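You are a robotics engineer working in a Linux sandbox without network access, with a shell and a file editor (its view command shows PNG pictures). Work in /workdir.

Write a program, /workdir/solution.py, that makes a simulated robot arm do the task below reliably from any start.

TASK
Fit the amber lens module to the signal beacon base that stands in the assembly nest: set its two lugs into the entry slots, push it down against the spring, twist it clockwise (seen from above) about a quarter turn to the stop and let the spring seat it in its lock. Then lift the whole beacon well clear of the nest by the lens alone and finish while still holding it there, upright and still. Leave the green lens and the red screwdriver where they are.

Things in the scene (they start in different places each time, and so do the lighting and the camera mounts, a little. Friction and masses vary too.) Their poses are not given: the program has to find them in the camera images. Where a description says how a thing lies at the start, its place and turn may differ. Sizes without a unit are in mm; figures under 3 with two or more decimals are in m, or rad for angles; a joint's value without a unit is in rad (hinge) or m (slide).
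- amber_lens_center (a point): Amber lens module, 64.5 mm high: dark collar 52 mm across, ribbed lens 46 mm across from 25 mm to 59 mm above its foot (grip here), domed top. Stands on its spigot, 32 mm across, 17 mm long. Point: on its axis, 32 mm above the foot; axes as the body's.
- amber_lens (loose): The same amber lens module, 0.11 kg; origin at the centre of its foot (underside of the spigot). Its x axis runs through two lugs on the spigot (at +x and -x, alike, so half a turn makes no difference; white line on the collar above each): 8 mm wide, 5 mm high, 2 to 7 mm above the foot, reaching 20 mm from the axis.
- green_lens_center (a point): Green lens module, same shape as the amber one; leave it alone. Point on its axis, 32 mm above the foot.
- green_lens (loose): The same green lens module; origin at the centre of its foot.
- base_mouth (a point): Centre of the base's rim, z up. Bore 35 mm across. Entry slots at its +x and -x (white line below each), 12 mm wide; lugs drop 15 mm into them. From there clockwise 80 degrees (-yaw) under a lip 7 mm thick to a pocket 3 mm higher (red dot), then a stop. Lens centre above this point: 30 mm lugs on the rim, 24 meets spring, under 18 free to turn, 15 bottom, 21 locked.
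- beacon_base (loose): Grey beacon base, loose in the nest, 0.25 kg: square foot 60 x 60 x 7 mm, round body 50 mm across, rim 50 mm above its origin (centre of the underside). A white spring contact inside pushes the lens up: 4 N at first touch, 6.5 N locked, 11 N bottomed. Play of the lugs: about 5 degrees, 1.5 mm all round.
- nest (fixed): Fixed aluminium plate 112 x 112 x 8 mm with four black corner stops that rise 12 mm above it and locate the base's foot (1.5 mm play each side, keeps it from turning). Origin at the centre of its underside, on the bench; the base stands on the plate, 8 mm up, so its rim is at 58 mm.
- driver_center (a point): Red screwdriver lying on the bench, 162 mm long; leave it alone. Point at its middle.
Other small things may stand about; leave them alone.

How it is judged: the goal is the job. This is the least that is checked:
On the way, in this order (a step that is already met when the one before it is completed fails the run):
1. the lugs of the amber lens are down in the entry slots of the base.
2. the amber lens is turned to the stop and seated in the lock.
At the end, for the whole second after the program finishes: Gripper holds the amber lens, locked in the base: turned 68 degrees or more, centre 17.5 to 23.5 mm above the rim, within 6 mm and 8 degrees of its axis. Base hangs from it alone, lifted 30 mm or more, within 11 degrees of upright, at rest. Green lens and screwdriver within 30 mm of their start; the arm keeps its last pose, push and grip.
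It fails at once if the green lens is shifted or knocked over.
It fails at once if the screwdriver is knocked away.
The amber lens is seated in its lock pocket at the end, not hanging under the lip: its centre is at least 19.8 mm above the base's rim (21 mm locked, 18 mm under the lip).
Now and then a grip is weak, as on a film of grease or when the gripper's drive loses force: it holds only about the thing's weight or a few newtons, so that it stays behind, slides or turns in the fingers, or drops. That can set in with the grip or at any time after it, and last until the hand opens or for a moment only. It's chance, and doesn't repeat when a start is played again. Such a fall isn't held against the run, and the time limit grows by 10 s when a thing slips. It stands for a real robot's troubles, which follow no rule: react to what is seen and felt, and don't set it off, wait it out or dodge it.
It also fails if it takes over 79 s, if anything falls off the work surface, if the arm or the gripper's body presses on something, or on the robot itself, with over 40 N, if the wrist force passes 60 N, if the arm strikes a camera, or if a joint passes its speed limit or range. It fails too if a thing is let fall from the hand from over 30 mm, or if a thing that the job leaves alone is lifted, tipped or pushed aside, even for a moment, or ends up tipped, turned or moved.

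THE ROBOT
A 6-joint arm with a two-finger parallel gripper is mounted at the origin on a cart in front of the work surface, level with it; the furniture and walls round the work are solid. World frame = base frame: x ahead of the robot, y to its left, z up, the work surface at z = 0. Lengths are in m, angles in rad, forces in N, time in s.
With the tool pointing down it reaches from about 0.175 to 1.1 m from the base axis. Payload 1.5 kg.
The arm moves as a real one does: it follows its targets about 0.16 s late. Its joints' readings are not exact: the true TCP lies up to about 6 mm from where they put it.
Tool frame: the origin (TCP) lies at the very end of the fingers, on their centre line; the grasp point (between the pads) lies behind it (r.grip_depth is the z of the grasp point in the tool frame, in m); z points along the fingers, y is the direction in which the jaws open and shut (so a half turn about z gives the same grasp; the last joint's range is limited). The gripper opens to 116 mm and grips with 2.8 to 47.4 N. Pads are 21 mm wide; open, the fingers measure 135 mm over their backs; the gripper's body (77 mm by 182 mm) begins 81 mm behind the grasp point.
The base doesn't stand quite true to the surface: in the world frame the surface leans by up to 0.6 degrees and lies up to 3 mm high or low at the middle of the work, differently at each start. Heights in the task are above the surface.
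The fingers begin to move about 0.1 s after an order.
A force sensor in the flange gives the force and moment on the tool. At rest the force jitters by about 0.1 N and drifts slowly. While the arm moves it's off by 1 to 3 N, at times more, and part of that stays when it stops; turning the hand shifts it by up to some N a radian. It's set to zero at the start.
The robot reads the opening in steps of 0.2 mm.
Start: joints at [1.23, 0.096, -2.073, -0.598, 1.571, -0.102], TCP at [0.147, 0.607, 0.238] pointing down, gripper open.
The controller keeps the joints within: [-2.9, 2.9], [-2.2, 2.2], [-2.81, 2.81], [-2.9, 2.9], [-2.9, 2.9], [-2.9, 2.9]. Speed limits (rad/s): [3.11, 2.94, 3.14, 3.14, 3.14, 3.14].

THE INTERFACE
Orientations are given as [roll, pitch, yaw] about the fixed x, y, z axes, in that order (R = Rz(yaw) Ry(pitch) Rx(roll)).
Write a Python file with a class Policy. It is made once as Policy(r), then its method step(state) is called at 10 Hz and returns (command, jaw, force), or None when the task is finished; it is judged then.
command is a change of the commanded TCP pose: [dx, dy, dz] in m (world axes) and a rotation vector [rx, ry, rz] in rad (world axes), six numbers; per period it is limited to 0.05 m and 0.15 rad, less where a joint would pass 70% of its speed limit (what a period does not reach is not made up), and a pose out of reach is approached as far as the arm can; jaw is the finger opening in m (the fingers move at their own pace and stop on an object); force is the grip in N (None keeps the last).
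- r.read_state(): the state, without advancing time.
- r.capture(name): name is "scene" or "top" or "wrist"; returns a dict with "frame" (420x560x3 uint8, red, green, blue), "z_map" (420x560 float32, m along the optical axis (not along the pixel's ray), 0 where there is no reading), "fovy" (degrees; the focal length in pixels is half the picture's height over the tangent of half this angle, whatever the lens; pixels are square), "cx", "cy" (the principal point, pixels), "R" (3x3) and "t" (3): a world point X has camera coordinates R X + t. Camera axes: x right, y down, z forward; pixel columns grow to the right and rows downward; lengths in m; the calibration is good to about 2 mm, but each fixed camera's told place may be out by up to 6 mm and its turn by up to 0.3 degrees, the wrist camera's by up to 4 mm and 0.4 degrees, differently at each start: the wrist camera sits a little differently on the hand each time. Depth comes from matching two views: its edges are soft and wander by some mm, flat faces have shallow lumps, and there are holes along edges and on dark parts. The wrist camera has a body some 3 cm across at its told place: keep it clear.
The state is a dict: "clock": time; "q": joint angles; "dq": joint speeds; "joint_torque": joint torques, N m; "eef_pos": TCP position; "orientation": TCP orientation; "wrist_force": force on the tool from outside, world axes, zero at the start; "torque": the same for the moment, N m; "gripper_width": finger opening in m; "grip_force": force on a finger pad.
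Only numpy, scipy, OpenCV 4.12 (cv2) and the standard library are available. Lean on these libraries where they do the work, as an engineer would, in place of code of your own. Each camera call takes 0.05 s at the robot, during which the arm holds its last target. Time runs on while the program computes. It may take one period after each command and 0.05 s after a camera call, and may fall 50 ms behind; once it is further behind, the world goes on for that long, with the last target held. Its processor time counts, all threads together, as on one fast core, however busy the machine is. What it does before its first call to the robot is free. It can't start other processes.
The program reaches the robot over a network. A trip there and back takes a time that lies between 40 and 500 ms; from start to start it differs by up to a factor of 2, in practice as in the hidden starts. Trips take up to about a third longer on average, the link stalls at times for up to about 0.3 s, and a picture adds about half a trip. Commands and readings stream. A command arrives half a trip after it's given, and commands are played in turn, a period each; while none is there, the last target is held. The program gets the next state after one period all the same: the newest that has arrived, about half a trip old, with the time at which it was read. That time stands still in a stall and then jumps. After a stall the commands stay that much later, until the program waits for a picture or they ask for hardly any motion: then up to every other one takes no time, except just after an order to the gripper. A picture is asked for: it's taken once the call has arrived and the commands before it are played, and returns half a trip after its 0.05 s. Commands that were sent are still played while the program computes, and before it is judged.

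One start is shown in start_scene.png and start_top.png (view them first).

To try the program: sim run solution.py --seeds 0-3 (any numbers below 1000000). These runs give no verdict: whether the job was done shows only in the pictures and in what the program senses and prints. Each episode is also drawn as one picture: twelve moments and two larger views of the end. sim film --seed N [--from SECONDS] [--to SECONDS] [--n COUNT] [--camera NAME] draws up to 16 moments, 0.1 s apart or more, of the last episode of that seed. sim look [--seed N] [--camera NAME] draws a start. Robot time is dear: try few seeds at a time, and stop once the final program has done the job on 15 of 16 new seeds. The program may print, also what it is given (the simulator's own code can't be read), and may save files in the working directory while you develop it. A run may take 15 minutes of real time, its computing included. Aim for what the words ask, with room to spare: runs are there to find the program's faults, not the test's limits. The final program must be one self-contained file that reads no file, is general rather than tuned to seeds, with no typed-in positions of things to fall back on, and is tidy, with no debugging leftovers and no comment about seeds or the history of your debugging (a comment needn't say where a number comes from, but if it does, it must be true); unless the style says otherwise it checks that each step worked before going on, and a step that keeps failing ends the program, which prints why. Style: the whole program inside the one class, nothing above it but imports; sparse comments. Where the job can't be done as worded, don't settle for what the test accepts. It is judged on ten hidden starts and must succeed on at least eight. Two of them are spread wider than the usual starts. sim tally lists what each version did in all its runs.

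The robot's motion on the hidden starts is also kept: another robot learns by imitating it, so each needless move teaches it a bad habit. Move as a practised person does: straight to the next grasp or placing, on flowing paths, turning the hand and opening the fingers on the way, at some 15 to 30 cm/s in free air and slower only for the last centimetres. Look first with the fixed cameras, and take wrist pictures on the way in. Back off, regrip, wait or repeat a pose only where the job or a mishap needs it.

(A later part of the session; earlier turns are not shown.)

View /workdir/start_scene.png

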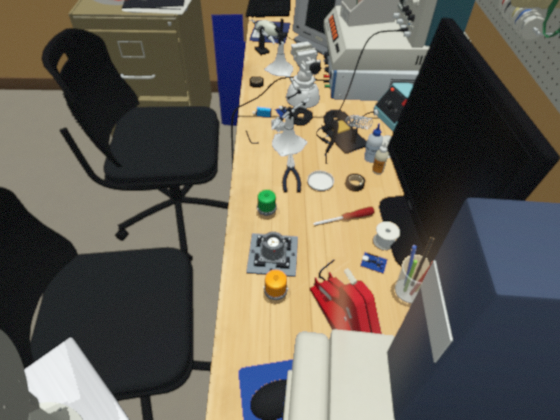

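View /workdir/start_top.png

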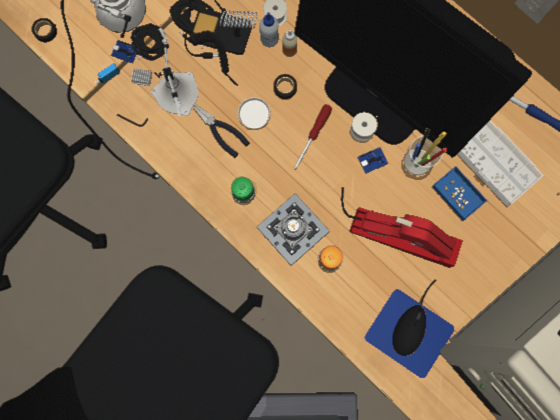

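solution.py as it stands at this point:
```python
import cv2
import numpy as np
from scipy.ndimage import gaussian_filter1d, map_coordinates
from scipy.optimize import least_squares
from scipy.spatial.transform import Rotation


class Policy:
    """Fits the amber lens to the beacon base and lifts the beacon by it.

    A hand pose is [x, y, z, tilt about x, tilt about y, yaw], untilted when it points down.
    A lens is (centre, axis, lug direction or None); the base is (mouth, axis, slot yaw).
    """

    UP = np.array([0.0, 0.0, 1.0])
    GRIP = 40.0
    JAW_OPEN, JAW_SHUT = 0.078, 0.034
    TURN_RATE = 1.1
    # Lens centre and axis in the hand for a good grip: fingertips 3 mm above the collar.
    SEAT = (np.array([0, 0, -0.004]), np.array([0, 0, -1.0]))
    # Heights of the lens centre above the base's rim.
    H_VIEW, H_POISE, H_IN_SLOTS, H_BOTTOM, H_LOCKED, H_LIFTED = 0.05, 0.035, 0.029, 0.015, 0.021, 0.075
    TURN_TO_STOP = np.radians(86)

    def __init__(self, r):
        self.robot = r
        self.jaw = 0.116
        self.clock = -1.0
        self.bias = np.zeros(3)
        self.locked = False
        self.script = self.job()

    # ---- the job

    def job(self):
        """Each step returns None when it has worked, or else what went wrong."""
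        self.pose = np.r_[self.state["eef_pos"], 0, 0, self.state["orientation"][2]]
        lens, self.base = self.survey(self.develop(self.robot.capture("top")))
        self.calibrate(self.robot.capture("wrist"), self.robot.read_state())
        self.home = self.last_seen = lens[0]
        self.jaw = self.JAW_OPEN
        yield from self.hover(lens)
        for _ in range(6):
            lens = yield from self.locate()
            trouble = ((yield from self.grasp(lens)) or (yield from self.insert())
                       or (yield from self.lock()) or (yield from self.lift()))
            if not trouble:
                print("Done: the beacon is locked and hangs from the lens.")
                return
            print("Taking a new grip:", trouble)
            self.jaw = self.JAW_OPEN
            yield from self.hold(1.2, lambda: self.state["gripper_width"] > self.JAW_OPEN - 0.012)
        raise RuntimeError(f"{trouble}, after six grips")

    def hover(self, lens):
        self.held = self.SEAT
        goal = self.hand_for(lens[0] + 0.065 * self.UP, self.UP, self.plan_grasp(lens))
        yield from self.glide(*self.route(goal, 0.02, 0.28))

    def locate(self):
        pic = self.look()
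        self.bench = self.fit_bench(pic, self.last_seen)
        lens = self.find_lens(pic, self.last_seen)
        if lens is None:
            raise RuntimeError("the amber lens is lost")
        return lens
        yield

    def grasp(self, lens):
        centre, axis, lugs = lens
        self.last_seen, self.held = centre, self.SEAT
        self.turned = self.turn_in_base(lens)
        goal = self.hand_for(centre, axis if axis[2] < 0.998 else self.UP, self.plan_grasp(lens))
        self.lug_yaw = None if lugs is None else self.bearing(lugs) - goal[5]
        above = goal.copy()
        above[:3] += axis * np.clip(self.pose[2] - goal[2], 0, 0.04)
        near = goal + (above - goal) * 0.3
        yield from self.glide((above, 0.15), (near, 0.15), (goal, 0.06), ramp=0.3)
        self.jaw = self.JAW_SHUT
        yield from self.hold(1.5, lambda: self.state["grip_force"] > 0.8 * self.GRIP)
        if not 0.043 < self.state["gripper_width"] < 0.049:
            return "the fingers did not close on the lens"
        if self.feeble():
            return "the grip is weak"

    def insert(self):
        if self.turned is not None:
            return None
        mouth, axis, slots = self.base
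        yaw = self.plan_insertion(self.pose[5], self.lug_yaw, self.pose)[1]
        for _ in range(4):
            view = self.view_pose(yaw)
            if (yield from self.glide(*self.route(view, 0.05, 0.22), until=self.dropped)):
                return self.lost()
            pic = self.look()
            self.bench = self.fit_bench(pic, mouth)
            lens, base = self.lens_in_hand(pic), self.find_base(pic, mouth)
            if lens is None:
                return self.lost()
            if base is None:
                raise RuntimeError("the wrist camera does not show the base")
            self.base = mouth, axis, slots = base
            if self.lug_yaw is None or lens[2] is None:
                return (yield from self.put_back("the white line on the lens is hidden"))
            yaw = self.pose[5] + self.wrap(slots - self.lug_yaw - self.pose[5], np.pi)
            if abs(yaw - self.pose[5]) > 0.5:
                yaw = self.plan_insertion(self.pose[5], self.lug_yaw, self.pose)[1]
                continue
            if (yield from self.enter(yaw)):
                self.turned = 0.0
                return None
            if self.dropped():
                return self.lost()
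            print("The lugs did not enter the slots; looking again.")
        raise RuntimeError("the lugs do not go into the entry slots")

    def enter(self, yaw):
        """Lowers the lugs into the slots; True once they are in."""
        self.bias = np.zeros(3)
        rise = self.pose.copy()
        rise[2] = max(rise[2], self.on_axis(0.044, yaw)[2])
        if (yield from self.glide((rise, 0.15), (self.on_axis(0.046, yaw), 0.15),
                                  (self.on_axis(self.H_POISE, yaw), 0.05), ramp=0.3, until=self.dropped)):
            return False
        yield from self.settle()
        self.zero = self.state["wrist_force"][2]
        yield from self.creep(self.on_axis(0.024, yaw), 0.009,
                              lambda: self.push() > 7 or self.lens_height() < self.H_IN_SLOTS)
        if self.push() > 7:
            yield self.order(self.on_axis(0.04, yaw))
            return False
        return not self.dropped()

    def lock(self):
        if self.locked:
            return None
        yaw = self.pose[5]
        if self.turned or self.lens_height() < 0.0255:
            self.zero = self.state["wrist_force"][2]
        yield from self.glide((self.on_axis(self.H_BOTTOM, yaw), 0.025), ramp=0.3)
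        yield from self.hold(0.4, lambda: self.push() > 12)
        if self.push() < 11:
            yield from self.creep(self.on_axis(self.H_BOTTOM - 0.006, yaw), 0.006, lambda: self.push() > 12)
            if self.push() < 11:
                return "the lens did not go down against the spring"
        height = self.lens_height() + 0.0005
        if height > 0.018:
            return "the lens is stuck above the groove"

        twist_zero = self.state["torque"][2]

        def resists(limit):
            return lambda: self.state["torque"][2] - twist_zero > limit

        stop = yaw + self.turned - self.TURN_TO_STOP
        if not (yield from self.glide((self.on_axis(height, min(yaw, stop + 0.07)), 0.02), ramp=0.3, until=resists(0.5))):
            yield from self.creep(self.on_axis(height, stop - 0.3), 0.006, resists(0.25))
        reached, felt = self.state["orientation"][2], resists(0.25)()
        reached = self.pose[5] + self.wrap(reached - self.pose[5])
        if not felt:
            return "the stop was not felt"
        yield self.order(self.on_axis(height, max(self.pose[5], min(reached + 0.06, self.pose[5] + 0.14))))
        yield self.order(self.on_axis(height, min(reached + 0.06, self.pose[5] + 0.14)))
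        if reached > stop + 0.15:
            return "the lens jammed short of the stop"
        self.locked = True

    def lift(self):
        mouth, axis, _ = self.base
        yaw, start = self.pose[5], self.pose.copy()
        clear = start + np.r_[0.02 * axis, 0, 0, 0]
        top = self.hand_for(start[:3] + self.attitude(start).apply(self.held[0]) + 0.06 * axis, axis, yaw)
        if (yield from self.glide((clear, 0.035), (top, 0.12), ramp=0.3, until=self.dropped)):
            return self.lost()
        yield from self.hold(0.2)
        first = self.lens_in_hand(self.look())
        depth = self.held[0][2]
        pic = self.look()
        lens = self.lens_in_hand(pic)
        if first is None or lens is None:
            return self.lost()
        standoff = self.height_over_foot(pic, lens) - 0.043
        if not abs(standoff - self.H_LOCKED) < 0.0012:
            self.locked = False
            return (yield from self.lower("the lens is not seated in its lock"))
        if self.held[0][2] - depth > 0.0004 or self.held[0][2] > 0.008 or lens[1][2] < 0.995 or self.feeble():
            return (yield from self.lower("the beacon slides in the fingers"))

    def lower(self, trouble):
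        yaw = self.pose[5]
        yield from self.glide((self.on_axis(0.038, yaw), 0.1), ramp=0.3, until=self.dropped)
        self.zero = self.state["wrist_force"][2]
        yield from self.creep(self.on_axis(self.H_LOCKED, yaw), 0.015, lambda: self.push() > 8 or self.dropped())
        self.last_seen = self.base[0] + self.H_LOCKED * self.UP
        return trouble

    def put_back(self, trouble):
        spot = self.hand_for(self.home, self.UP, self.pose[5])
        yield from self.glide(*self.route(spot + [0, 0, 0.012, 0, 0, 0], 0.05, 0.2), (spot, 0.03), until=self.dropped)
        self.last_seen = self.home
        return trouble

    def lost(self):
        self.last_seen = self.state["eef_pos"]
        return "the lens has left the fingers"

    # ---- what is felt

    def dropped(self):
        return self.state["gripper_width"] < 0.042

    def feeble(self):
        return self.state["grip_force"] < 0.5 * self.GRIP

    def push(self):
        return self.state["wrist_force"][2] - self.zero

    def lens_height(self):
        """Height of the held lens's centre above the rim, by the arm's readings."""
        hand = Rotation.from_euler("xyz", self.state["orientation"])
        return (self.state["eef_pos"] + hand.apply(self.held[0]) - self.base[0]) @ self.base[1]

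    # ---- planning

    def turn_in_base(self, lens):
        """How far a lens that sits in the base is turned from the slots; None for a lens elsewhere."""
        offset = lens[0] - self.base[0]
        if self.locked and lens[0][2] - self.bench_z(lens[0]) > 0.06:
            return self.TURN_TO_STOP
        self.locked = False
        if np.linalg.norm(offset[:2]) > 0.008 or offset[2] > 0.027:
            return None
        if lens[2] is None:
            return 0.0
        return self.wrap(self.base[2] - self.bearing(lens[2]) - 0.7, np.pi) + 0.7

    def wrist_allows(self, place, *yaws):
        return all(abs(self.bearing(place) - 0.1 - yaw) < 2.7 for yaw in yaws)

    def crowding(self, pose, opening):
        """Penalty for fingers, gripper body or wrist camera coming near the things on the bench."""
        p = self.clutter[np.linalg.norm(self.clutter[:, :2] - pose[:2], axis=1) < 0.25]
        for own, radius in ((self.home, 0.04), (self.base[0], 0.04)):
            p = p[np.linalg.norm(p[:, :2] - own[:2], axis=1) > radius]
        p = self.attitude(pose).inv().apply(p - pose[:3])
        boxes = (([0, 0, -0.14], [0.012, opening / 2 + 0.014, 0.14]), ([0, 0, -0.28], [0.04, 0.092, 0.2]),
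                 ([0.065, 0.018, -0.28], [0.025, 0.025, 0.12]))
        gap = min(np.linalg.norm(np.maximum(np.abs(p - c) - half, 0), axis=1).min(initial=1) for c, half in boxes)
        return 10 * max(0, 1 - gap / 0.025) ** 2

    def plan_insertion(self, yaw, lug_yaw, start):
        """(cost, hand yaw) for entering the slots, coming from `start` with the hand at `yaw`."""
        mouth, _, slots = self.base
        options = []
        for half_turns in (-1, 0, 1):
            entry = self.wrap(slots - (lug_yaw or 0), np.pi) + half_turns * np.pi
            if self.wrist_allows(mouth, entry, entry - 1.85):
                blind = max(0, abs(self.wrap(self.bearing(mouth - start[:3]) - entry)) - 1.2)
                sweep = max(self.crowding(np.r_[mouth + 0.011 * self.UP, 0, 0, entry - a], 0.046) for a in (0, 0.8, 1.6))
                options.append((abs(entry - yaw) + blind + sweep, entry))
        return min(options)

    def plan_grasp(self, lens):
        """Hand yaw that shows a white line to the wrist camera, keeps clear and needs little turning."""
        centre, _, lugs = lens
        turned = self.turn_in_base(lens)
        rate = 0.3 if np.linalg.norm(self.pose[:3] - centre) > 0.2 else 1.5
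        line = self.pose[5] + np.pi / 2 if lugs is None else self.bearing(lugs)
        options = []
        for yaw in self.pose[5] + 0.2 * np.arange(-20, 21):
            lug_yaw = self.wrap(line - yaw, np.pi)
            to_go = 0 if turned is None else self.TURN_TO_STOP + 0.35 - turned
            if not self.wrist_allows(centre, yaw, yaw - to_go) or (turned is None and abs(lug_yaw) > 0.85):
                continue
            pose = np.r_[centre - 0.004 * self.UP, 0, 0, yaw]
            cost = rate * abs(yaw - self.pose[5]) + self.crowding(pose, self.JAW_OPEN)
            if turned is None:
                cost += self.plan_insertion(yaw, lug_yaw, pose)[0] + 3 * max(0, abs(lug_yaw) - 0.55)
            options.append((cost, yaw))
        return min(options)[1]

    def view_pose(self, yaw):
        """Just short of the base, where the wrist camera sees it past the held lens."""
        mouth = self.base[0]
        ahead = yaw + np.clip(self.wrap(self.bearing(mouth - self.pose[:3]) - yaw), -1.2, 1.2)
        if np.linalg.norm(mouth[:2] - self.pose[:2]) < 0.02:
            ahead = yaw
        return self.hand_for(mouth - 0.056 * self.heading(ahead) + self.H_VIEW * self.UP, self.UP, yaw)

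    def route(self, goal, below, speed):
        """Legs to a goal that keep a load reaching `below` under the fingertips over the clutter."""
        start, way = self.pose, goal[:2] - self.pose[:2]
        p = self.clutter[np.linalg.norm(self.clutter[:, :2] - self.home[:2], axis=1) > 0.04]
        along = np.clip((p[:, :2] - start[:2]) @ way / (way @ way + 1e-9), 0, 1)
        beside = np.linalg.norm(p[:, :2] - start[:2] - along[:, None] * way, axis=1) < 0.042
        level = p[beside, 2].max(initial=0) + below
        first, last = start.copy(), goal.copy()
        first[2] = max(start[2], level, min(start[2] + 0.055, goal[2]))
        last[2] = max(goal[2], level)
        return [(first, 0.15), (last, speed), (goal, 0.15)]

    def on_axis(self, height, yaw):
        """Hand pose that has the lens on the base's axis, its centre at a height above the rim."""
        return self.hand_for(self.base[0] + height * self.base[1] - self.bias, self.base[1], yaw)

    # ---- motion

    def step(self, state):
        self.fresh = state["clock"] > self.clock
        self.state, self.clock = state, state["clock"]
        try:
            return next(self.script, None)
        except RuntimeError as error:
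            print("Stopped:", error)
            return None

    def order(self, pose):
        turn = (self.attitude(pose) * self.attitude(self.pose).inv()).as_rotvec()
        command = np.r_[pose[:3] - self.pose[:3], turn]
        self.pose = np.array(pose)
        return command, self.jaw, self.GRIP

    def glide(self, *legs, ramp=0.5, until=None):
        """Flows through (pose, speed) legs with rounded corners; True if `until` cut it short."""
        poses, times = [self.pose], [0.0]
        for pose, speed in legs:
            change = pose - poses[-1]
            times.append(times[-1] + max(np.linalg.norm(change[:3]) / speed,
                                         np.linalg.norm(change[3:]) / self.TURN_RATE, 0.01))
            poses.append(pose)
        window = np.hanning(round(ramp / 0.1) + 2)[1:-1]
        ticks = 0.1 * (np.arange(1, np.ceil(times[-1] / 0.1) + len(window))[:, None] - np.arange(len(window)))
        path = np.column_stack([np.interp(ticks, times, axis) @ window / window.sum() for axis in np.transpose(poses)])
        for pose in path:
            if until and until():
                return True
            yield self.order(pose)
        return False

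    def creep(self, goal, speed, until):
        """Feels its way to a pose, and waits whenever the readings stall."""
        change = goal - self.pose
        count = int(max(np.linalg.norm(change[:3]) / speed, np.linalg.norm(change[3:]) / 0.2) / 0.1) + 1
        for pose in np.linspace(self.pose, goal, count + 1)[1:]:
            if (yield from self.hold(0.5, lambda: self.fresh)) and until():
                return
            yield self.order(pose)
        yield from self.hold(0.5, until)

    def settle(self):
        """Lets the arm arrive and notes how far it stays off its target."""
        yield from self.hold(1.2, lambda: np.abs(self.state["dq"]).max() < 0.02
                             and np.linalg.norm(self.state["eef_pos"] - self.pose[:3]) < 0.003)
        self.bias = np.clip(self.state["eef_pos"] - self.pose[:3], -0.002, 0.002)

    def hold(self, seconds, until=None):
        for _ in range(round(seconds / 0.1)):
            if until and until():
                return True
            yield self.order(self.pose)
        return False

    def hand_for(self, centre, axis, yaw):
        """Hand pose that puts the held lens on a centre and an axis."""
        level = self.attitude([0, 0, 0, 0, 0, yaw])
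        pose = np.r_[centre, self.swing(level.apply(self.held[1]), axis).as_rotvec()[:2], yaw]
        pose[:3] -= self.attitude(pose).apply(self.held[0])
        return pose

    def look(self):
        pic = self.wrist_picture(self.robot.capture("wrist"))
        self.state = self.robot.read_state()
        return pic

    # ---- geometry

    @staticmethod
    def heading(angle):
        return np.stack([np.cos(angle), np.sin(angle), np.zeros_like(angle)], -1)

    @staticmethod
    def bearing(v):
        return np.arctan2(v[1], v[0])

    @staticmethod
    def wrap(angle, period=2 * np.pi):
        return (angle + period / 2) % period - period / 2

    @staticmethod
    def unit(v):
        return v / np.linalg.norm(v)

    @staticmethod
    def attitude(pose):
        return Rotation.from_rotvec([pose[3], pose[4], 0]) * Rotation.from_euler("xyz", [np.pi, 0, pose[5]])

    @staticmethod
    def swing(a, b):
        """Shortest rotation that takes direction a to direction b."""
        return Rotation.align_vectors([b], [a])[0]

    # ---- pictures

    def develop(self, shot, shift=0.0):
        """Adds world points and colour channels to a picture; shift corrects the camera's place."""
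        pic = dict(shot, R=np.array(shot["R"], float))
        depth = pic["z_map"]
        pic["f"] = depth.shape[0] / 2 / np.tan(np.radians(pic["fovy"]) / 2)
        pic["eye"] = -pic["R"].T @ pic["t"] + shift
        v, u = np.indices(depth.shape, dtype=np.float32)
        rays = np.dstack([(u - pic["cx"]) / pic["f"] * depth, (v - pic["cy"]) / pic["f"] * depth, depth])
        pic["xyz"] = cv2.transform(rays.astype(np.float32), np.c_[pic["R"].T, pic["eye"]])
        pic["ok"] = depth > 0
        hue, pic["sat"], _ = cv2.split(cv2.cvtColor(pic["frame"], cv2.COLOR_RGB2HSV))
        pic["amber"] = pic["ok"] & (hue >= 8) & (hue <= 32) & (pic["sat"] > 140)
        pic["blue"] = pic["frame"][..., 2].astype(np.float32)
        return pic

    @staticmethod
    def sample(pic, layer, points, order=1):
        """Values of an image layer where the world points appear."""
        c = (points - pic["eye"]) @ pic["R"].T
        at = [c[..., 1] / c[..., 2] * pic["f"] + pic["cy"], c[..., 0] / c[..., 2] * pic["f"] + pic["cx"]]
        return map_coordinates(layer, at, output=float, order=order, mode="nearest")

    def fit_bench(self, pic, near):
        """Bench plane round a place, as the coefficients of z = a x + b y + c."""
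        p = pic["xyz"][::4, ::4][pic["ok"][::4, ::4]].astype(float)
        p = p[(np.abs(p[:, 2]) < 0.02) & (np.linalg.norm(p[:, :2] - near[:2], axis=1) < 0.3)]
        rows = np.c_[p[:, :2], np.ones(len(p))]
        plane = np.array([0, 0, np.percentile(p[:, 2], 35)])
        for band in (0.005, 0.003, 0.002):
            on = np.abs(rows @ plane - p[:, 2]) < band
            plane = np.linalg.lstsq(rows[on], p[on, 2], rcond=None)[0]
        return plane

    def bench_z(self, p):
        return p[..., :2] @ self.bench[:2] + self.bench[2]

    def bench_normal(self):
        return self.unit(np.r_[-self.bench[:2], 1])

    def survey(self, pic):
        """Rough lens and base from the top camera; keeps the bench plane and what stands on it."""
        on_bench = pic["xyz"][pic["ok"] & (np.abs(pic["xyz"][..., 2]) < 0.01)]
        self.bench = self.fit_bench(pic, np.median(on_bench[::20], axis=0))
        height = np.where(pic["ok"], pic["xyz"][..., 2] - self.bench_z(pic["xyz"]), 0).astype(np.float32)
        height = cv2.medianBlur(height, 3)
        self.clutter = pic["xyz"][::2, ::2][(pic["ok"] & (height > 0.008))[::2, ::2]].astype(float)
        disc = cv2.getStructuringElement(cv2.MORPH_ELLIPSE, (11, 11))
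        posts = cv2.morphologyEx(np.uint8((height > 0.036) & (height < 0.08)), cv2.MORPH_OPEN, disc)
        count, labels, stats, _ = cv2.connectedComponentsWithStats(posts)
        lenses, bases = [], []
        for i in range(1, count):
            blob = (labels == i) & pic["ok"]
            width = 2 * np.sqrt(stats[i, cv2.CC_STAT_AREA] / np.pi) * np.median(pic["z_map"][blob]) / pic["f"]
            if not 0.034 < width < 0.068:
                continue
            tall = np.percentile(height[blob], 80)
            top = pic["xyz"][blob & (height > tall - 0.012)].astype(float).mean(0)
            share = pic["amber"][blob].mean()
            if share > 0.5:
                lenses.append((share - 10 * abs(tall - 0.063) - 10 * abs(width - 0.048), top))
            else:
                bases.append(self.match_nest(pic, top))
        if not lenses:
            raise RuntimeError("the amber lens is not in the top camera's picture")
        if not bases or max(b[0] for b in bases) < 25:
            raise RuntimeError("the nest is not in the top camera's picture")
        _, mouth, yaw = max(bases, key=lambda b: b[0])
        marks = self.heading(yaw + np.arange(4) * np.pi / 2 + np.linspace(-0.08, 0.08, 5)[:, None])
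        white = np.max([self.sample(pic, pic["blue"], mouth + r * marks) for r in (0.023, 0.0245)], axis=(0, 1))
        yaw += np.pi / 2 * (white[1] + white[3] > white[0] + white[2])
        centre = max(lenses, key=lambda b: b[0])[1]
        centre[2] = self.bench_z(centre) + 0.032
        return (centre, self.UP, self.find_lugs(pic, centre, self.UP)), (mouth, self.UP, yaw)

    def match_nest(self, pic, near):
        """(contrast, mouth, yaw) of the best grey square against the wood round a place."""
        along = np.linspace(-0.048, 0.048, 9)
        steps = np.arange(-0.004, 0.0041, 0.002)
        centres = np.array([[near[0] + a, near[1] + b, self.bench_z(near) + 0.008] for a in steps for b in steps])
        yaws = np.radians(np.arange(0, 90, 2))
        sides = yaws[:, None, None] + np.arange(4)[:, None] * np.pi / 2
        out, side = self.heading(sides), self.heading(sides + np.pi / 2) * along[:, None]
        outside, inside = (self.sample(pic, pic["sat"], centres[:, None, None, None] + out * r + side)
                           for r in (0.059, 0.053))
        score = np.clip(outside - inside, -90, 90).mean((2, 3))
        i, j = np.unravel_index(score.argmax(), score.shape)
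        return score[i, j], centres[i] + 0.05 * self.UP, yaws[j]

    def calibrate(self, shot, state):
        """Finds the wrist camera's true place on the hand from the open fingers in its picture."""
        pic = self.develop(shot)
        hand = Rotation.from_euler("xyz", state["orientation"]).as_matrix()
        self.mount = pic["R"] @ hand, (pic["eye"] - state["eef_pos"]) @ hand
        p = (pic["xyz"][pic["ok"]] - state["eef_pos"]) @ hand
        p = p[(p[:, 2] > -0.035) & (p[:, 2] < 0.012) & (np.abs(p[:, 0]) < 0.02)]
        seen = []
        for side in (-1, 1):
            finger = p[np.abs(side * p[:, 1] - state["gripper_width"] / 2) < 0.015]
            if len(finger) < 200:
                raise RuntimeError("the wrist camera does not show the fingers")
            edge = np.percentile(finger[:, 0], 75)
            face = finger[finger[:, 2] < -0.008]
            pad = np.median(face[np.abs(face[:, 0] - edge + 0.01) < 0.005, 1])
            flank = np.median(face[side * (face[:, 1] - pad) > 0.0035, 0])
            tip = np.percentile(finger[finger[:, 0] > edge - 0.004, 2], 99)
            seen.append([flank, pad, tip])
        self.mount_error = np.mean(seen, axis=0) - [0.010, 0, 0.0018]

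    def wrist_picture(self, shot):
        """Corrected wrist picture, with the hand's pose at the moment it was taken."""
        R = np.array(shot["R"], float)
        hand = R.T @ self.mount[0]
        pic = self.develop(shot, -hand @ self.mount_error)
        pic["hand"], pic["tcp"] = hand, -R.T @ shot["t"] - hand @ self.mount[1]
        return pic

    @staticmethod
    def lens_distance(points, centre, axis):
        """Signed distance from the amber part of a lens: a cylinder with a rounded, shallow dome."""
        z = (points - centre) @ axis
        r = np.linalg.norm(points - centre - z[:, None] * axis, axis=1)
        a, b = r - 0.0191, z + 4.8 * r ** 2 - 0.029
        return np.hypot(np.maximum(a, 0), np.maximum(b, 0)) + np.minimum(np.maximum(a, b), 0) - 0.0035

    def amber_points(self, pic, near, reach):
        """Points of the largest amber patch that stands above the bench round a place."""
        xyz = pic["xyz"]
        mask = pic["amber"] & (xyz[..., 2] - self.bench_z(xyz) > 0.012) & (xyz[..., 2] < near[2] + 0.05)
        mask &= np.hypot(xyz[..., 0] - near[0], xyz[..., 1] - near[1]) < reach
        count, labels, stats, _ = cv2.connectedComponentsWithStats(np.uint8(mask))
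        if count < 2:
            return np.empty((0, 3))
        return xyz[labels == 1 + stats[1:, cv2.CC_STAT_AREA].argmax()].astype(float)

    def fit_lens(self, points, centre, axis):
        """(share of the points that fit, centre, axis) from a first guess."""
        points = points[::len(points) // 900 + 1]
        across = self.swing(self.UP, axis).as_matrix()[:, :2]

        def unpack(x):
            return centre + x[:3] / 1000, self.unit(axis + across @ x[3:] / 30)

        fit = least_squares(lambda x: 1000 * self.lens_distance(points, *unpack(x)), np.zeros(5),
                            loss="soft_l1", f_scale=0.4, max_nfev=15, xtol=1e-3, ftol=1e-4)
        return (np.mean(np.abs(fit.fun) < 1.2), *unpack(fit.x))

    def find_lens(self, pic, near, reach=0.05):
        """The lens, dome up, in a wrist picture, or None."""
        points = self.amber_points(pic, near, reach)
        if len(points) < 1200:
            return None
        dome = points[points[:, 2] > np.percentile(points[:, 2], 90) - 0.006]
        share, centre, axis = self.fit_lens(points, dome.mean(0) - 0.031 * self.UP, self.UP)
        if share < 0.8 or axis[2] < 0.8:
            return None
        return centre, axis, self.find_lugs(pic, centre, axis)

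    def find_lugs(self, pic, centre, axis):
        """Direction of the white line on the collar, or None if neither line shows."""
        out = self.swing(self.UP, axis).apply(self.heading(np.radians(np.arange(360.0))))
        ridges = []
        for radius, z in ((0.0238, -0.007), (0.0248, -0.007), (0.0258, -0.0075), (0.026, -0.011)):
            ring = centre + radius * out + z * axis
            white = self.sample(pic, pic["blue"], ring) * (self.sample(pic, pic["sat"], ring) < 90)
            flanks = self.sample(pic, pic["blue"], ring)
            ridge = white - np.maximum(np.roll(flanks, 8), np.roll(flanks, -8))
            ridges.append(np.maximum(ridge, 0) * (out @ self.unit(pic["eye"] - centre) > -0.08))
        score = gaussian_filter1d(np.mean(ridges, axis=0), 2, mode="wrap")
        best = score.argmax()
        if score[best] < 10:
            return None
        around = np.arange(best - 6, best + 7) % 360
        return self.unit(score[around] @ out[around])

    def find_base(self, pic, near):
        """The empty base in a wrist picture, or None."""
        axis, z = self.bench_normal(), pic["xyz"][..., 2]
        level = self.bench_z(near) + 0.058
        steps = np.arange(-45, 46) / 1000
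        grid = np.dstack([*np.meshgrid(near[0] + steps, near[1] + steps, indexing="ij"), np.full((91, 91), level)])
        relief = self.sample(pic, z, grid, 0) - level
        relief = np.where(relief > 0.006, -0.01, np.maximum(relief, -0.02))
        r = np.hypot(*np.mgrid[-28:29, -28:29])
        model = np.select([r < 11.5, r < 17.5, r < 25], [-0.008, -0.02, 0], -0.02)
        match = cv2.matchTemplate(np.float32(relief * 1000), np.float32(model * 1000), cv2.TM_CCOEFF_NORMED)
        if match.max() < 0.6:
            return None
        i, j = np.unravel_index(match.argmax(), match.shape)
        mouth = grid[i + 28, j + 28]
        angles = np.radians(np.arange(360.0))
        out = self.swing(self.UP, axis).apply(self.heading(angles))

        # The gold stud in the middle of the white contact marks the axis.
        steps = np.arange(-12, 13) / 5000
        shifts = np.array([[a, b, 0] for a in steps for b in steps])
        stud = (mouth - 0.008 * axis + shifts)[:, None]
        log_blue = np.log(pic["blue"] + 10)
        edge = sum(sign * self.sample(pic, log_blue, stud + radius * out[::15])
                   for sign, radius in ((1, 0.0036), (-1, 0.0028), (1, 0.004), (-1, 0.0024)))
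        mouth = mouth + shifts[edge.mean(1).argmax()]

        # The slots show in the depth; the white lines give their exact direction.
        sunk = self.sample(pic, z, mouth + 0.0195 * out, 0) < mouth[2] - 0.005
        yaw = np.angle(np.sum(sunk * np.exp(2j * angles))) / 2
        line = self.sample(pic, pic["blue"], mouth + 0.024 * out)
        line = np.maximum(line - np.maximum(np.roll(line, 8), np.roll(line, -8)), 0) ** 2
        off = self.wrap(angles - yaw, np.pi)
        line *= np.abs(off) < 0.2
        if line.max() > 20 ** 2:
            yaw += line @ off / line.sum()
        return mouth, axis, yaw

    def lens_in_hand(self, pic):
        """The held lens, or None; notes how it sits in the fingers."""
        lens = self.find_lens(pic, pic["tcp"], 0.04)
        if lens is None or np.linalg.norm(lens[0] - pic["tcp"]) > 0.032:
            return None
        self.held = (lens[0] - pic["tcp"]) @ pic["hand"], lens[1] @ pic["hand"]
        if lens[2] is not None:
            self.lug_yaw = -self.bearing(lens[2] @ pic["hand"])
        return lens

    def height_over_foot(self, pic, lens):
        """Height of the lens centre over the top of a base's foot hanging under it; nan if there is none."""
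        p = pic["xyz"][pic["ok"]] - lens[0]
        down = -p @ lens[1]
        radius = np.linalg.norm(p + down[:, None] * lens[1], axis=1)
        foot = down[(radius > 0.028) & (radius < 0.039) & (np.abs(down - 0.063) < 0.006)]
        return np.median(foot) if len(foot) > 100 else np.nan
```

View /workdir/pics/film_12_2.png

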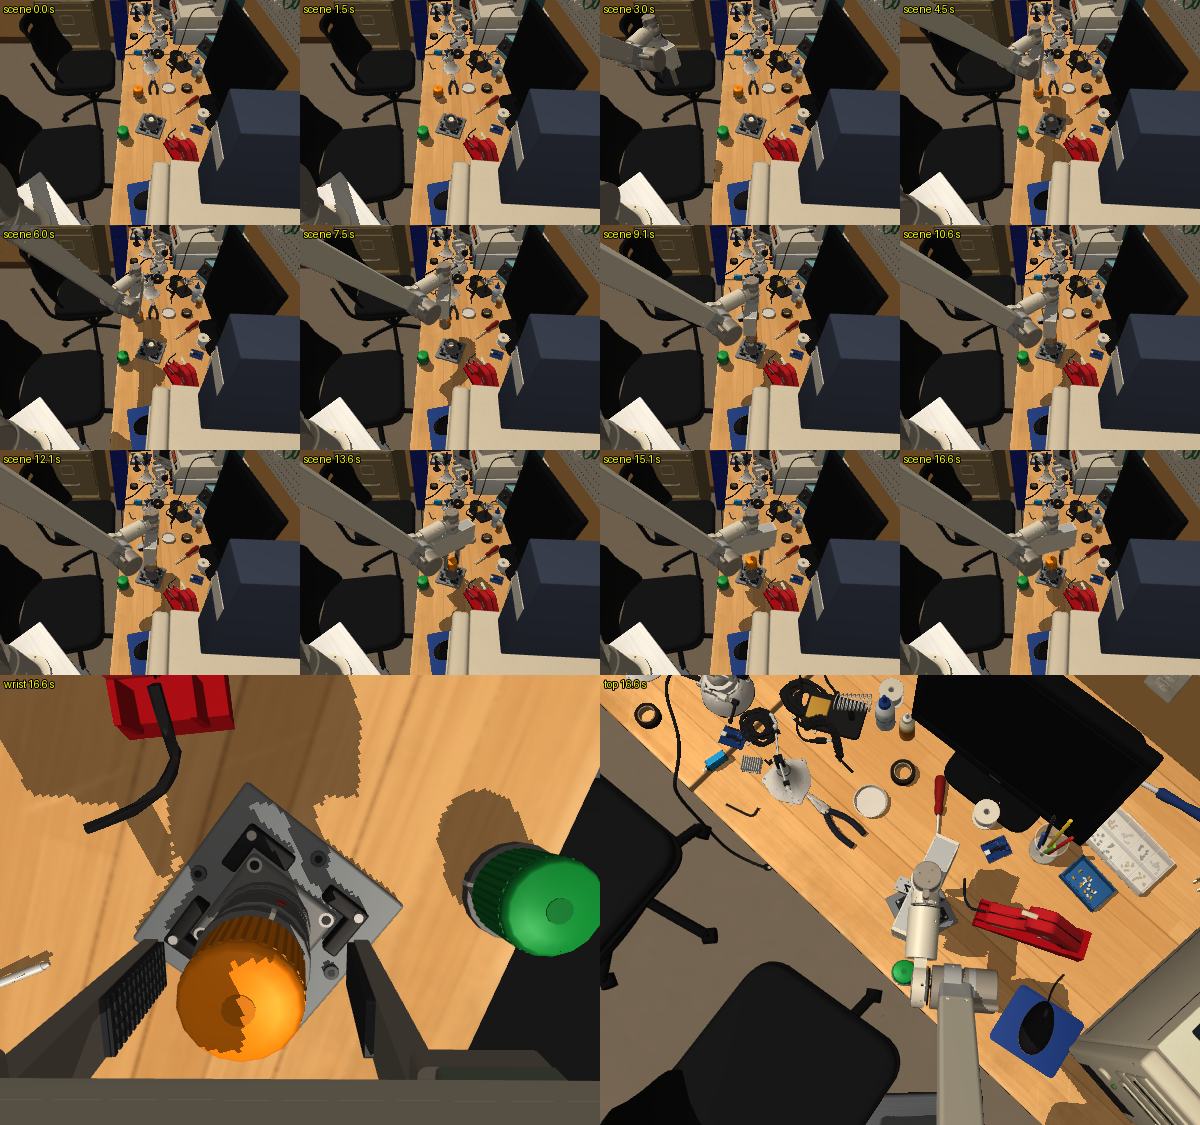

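```bash
cd /workdir; python3 - <<'E'
import re
def sub(s,a,b):
    assert a in s,a
    return s.replace(a,b)
def between(s,a,b,new):
    i=s.index(a);j=s.index(b,i);return s[:i]+new+s[j:]
s=open('mot.txt').read()
s=between(s,"    def order(","    def glide(",'''    def order(self, pose):
        """Command for a pose; along axes where the target has stood still, the arm's lasting offset is trimmed out."""
        self.recent.append(pose[:3])
        if self.fresh and len(self.recent) == self.recent.maxlen:
            error = np.clip(self.state["eef_pos"] - np.mean(self.recent, axis=0), -0.0015, 0.0015)
            steady = (np.ptp(self.recent, axis=0) < 0.001) & (np.abs(error) > 0.0002)
            steady[2] &= error[2] < 0 or self.push() < 13
            self.trim = np.clip(self.trim + 0.18 * error * steady, -0.004, 0.004)
        target = pose[:3] - self.trim
        turn = (self.attitude(pose) * self.attitude(self.pose).inv()).as_rotvec()
        command = np.r_[target - self.sent, turn]
        self.pose, self.sent = np.array(pose), target
        return command, self.jaw, self.GRIP

''')
s=between(s,"    def settle(","    def hold(","")
s=sub(s,"np.linalg.norm(change[3:]) / 0.2)","np.linalg.norm(change[3:]) / 0.14)")
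s=sub(s,'''state["clock"]
        try''','''state["clock"]
        self.lifts.append(state["wrist_force"][2])
        try''')
open('mot.txt','w').write(s)
s=open('head.txt').read()
s="from collections import deque\n\n"+s
open('head.txt','w').write(s)
s=open('main.txt').read()
s=sub(s,"        self.bias = np.zeros(3)\n        self.locked","        self.trim = np.zeros(3)\n        self.recent, self.lifts = deque(maxlen=7), deque(maxlen=4)\n        self.zero = 0.0\n        self.locked")
s=sub(s,'''self.state["orientation"][2]]
''','''self.state["orientation"][2]]
        self.sent = self.pose[:3].copy()
''')
s=sub(s,"H_BOTTOM, H_LOCKED, H_LIFTED = 0.05, 0.035, 0.029, 0.015, 0.021, 0.075","H_TURN, H_LOCKED = 0.05, 0.037, 0.029, 0.0163, 0.021")
s=sub(s,"[0, 0, -0.004]","[0, 0, -0.005]")
s=sub(s," - self.bias, self.base[1]",", self.base[1]")
s=sub(s,"self.last_seen, self.held = centre, self.SEAT","self.last_seen, self.held = centre, self.SEAT\n        self.zero = np.mean(self.lifts)")
s=between(s,"    def enter(","    def lift(",'''    def enter(self, yaw):
        """Lowers the lugs into the slots; True once they are in."""
        rise = self.pose.copy()
        rise[2] = max(rise[2], self.on_axis(0.044, yaw)[2])
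        if (yield from self.glide((rise, 0.15), (self.on_axis(0.047, yaw), 0.15),
                                  (self.on_axis(self.H_POISE, yaw), 0.03), ramp=0.3, until=self.dropped)):
            return False
        yield from self.creep(self.on_axis(0.034, yaw), 0.01, self.dropped, wait=0)
        self.zero = np.mean(self.lifts)
        yield from self.creep(self.on_axis(0.025, yaw), 0.009,
                              lambda: self.push() > 7 or self.lens_height() < self.H_IN_SLOTS)
        if self.push() > 7:
            yield self.order(self.on_axis(0.04, yaw))
            return False
        self.zero = np.mean(self.lifts)
        return not self.dropped()

    def lock(self):
        if self.locked:
            return None
        yaw, unloaded = self.pose[5], self.trim
        self.last_seen = self.base[0] + self.H_LOCKED * self.UP
        # The spring bends the arm up and outward by about a millimetre.
        self.trim = unloaded + 0.0012 * (self.UP + self.heading(self.bearing(self.pose)))
        trouble = (yield from self.press(yaw)) or (yield from self.twist(yaw))
        self.trim = unloaded
        return trouble

    def press(self, yaw):
        yield from self.glide((self.on_axis(self.H_TURN, yaw), 0.025), ramp=0.3, until=lambda: self.push() > 16)
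        yield from self.hold(1.5, lambda: self.lens_height() < 0.0172 or self.push() > 16)
        if self.lens_height() > 0.0178:
            return "the lens is stuck above the groove"
        if self.push() < 8.8:
            lens = self.lens_in_hand(self.look())
            if lens is None or lens[0][2] - self.base[0][2] > 0.0176:
                return "the lens slid up in the fingers"

    def twist(self, yaw):
        def moment():
            return self.state["torque"][2] - unloaded

        unloaded = self.state["torque"][2]
        stop = yaw + self.turned - self.TURN_TO_STOP
        yield from self.glide((self.on_axis(self.H_TURN, min(yaw, stop + 0.07)), 0.02), ramp=0.3,
                              until=lambda: moment() > 0.4)
        unloaded += np.clip(moment(), -0.2, 0.2)
        yield from self.creep(self.on_axis(self.H_TURN, stop - 0.22), 0.006, lambda: moment() > 0.16)
        if moment() <= 0.16:
            return "the stop was not felt"
        reached = self.pose[5] + self.wrap(self.state["orientation"][2] - self.pose[5])
        yield from self.glide((self.on_axis(self.H_TURN, reached + 0.045), 0.02), ramp=0.1)
        if reached > stop + 0.15:
            return "the lens jammed short of the stop"
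        self.locked = True

''')
s=sub(s,'''        self.zero = self.state["wrist_force"][2]
        yield from self.creep(self.on_axis(self.H_L''','''        self.zero = np.mean(self.lifts)
        yield from self.creep(self.on_axis(self.H_L''')
open('main.txt','w').write(s)
s=open('mot.txt').read()
s=sub(s,"speed, until):","speed, until, wait=0.5):");s=sub(s,"self.hold(0.5, until)","self.hold(wait, until)")
open('mot.txt','w').write(s)
E
cat > mk.sh <<'E'
cat head.txt main.txt mot.txt see.txt > solution.py; cat solution.py harness.txt > dev.py
E
sh mk.sh; sim run dev.py --seeds 1-3
```

```text
seed 1: ran (19.45 s, 0.15 s of it while the program computed)
  peaks (forces smoothed over 0.04 s; joint_speed as a share of its limit): {'wrist_N': 10.24, 'joint_speed': 0.35}
  printed:
    tag 50729
      8.0 held [-0.2  0.3 -3. ] [ 0.3 -0. ] -31
      12.8 held [-0.2  0.4 -3. ] [0.2 0.3] -31
      17.6 held [-0.1  0.4 -3. ] [0.1 0.2] -31
      18.0 held [-0.1  0.3 -3. ] [0.3 0. ] -31
      standoff 21.08 tilt 0.5 up 55
    Done: the beacon is locked and hangs from the lens.
      min grip 40.0
seed 2: ran (19.13 s, 0.21 s of it while the program computed)
  peaks (forces smoothed over 0.04 s; joint_speed as a share of its limit): {'wrist_N': 13.98, 'joint_speed': 0.35}
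  printed:
    tag 22123
      8.1 held [ 1.3  0.4 -4.5] [-0.  -0.1] -16
      17.2 held [ 0.8  0.3 -7.2] [ 0.3 -0.4] -5
      17.7 held [ 0.8  0.2 -7.2] [-0.2 -0.1] -5
      standoff 21.12 tilt 0.5 up 59
    Done: the beacon is locked and hangs from the lens.
      min grip 12.8
seed 3: ran (18.25 s, 0.05 s of it while the program computed)
  peaks (forces smoothed over 0.04 s; joint_speed as a share of its limit): {'wrist_N': 25.48, 'joint_speed': 0.38}
  printed:
    tag 84132
      8.8 held [-1.2  0.3 -3.1] [-0.7 -0.1] 0
      16.4 held [-1.2  0.3 -3.1] [-0.9 -0.3] 0
      16.8 held [-1.2  0.2 -3.1] [-0.8 -0.3] 0
      standoff 21.13 tilt 1.0 up 54
    Done: the beacon is locked and hangs from the lens.
      min grip 39.9
seed 1 drawn, picture: /workdir/pics/film_15_1.png
seed 2 drawn, picture: /workdir/pics/film_15_2.png
seed 3 drawn, picture: /workdir/pics/film_15_3.png
3 run
```

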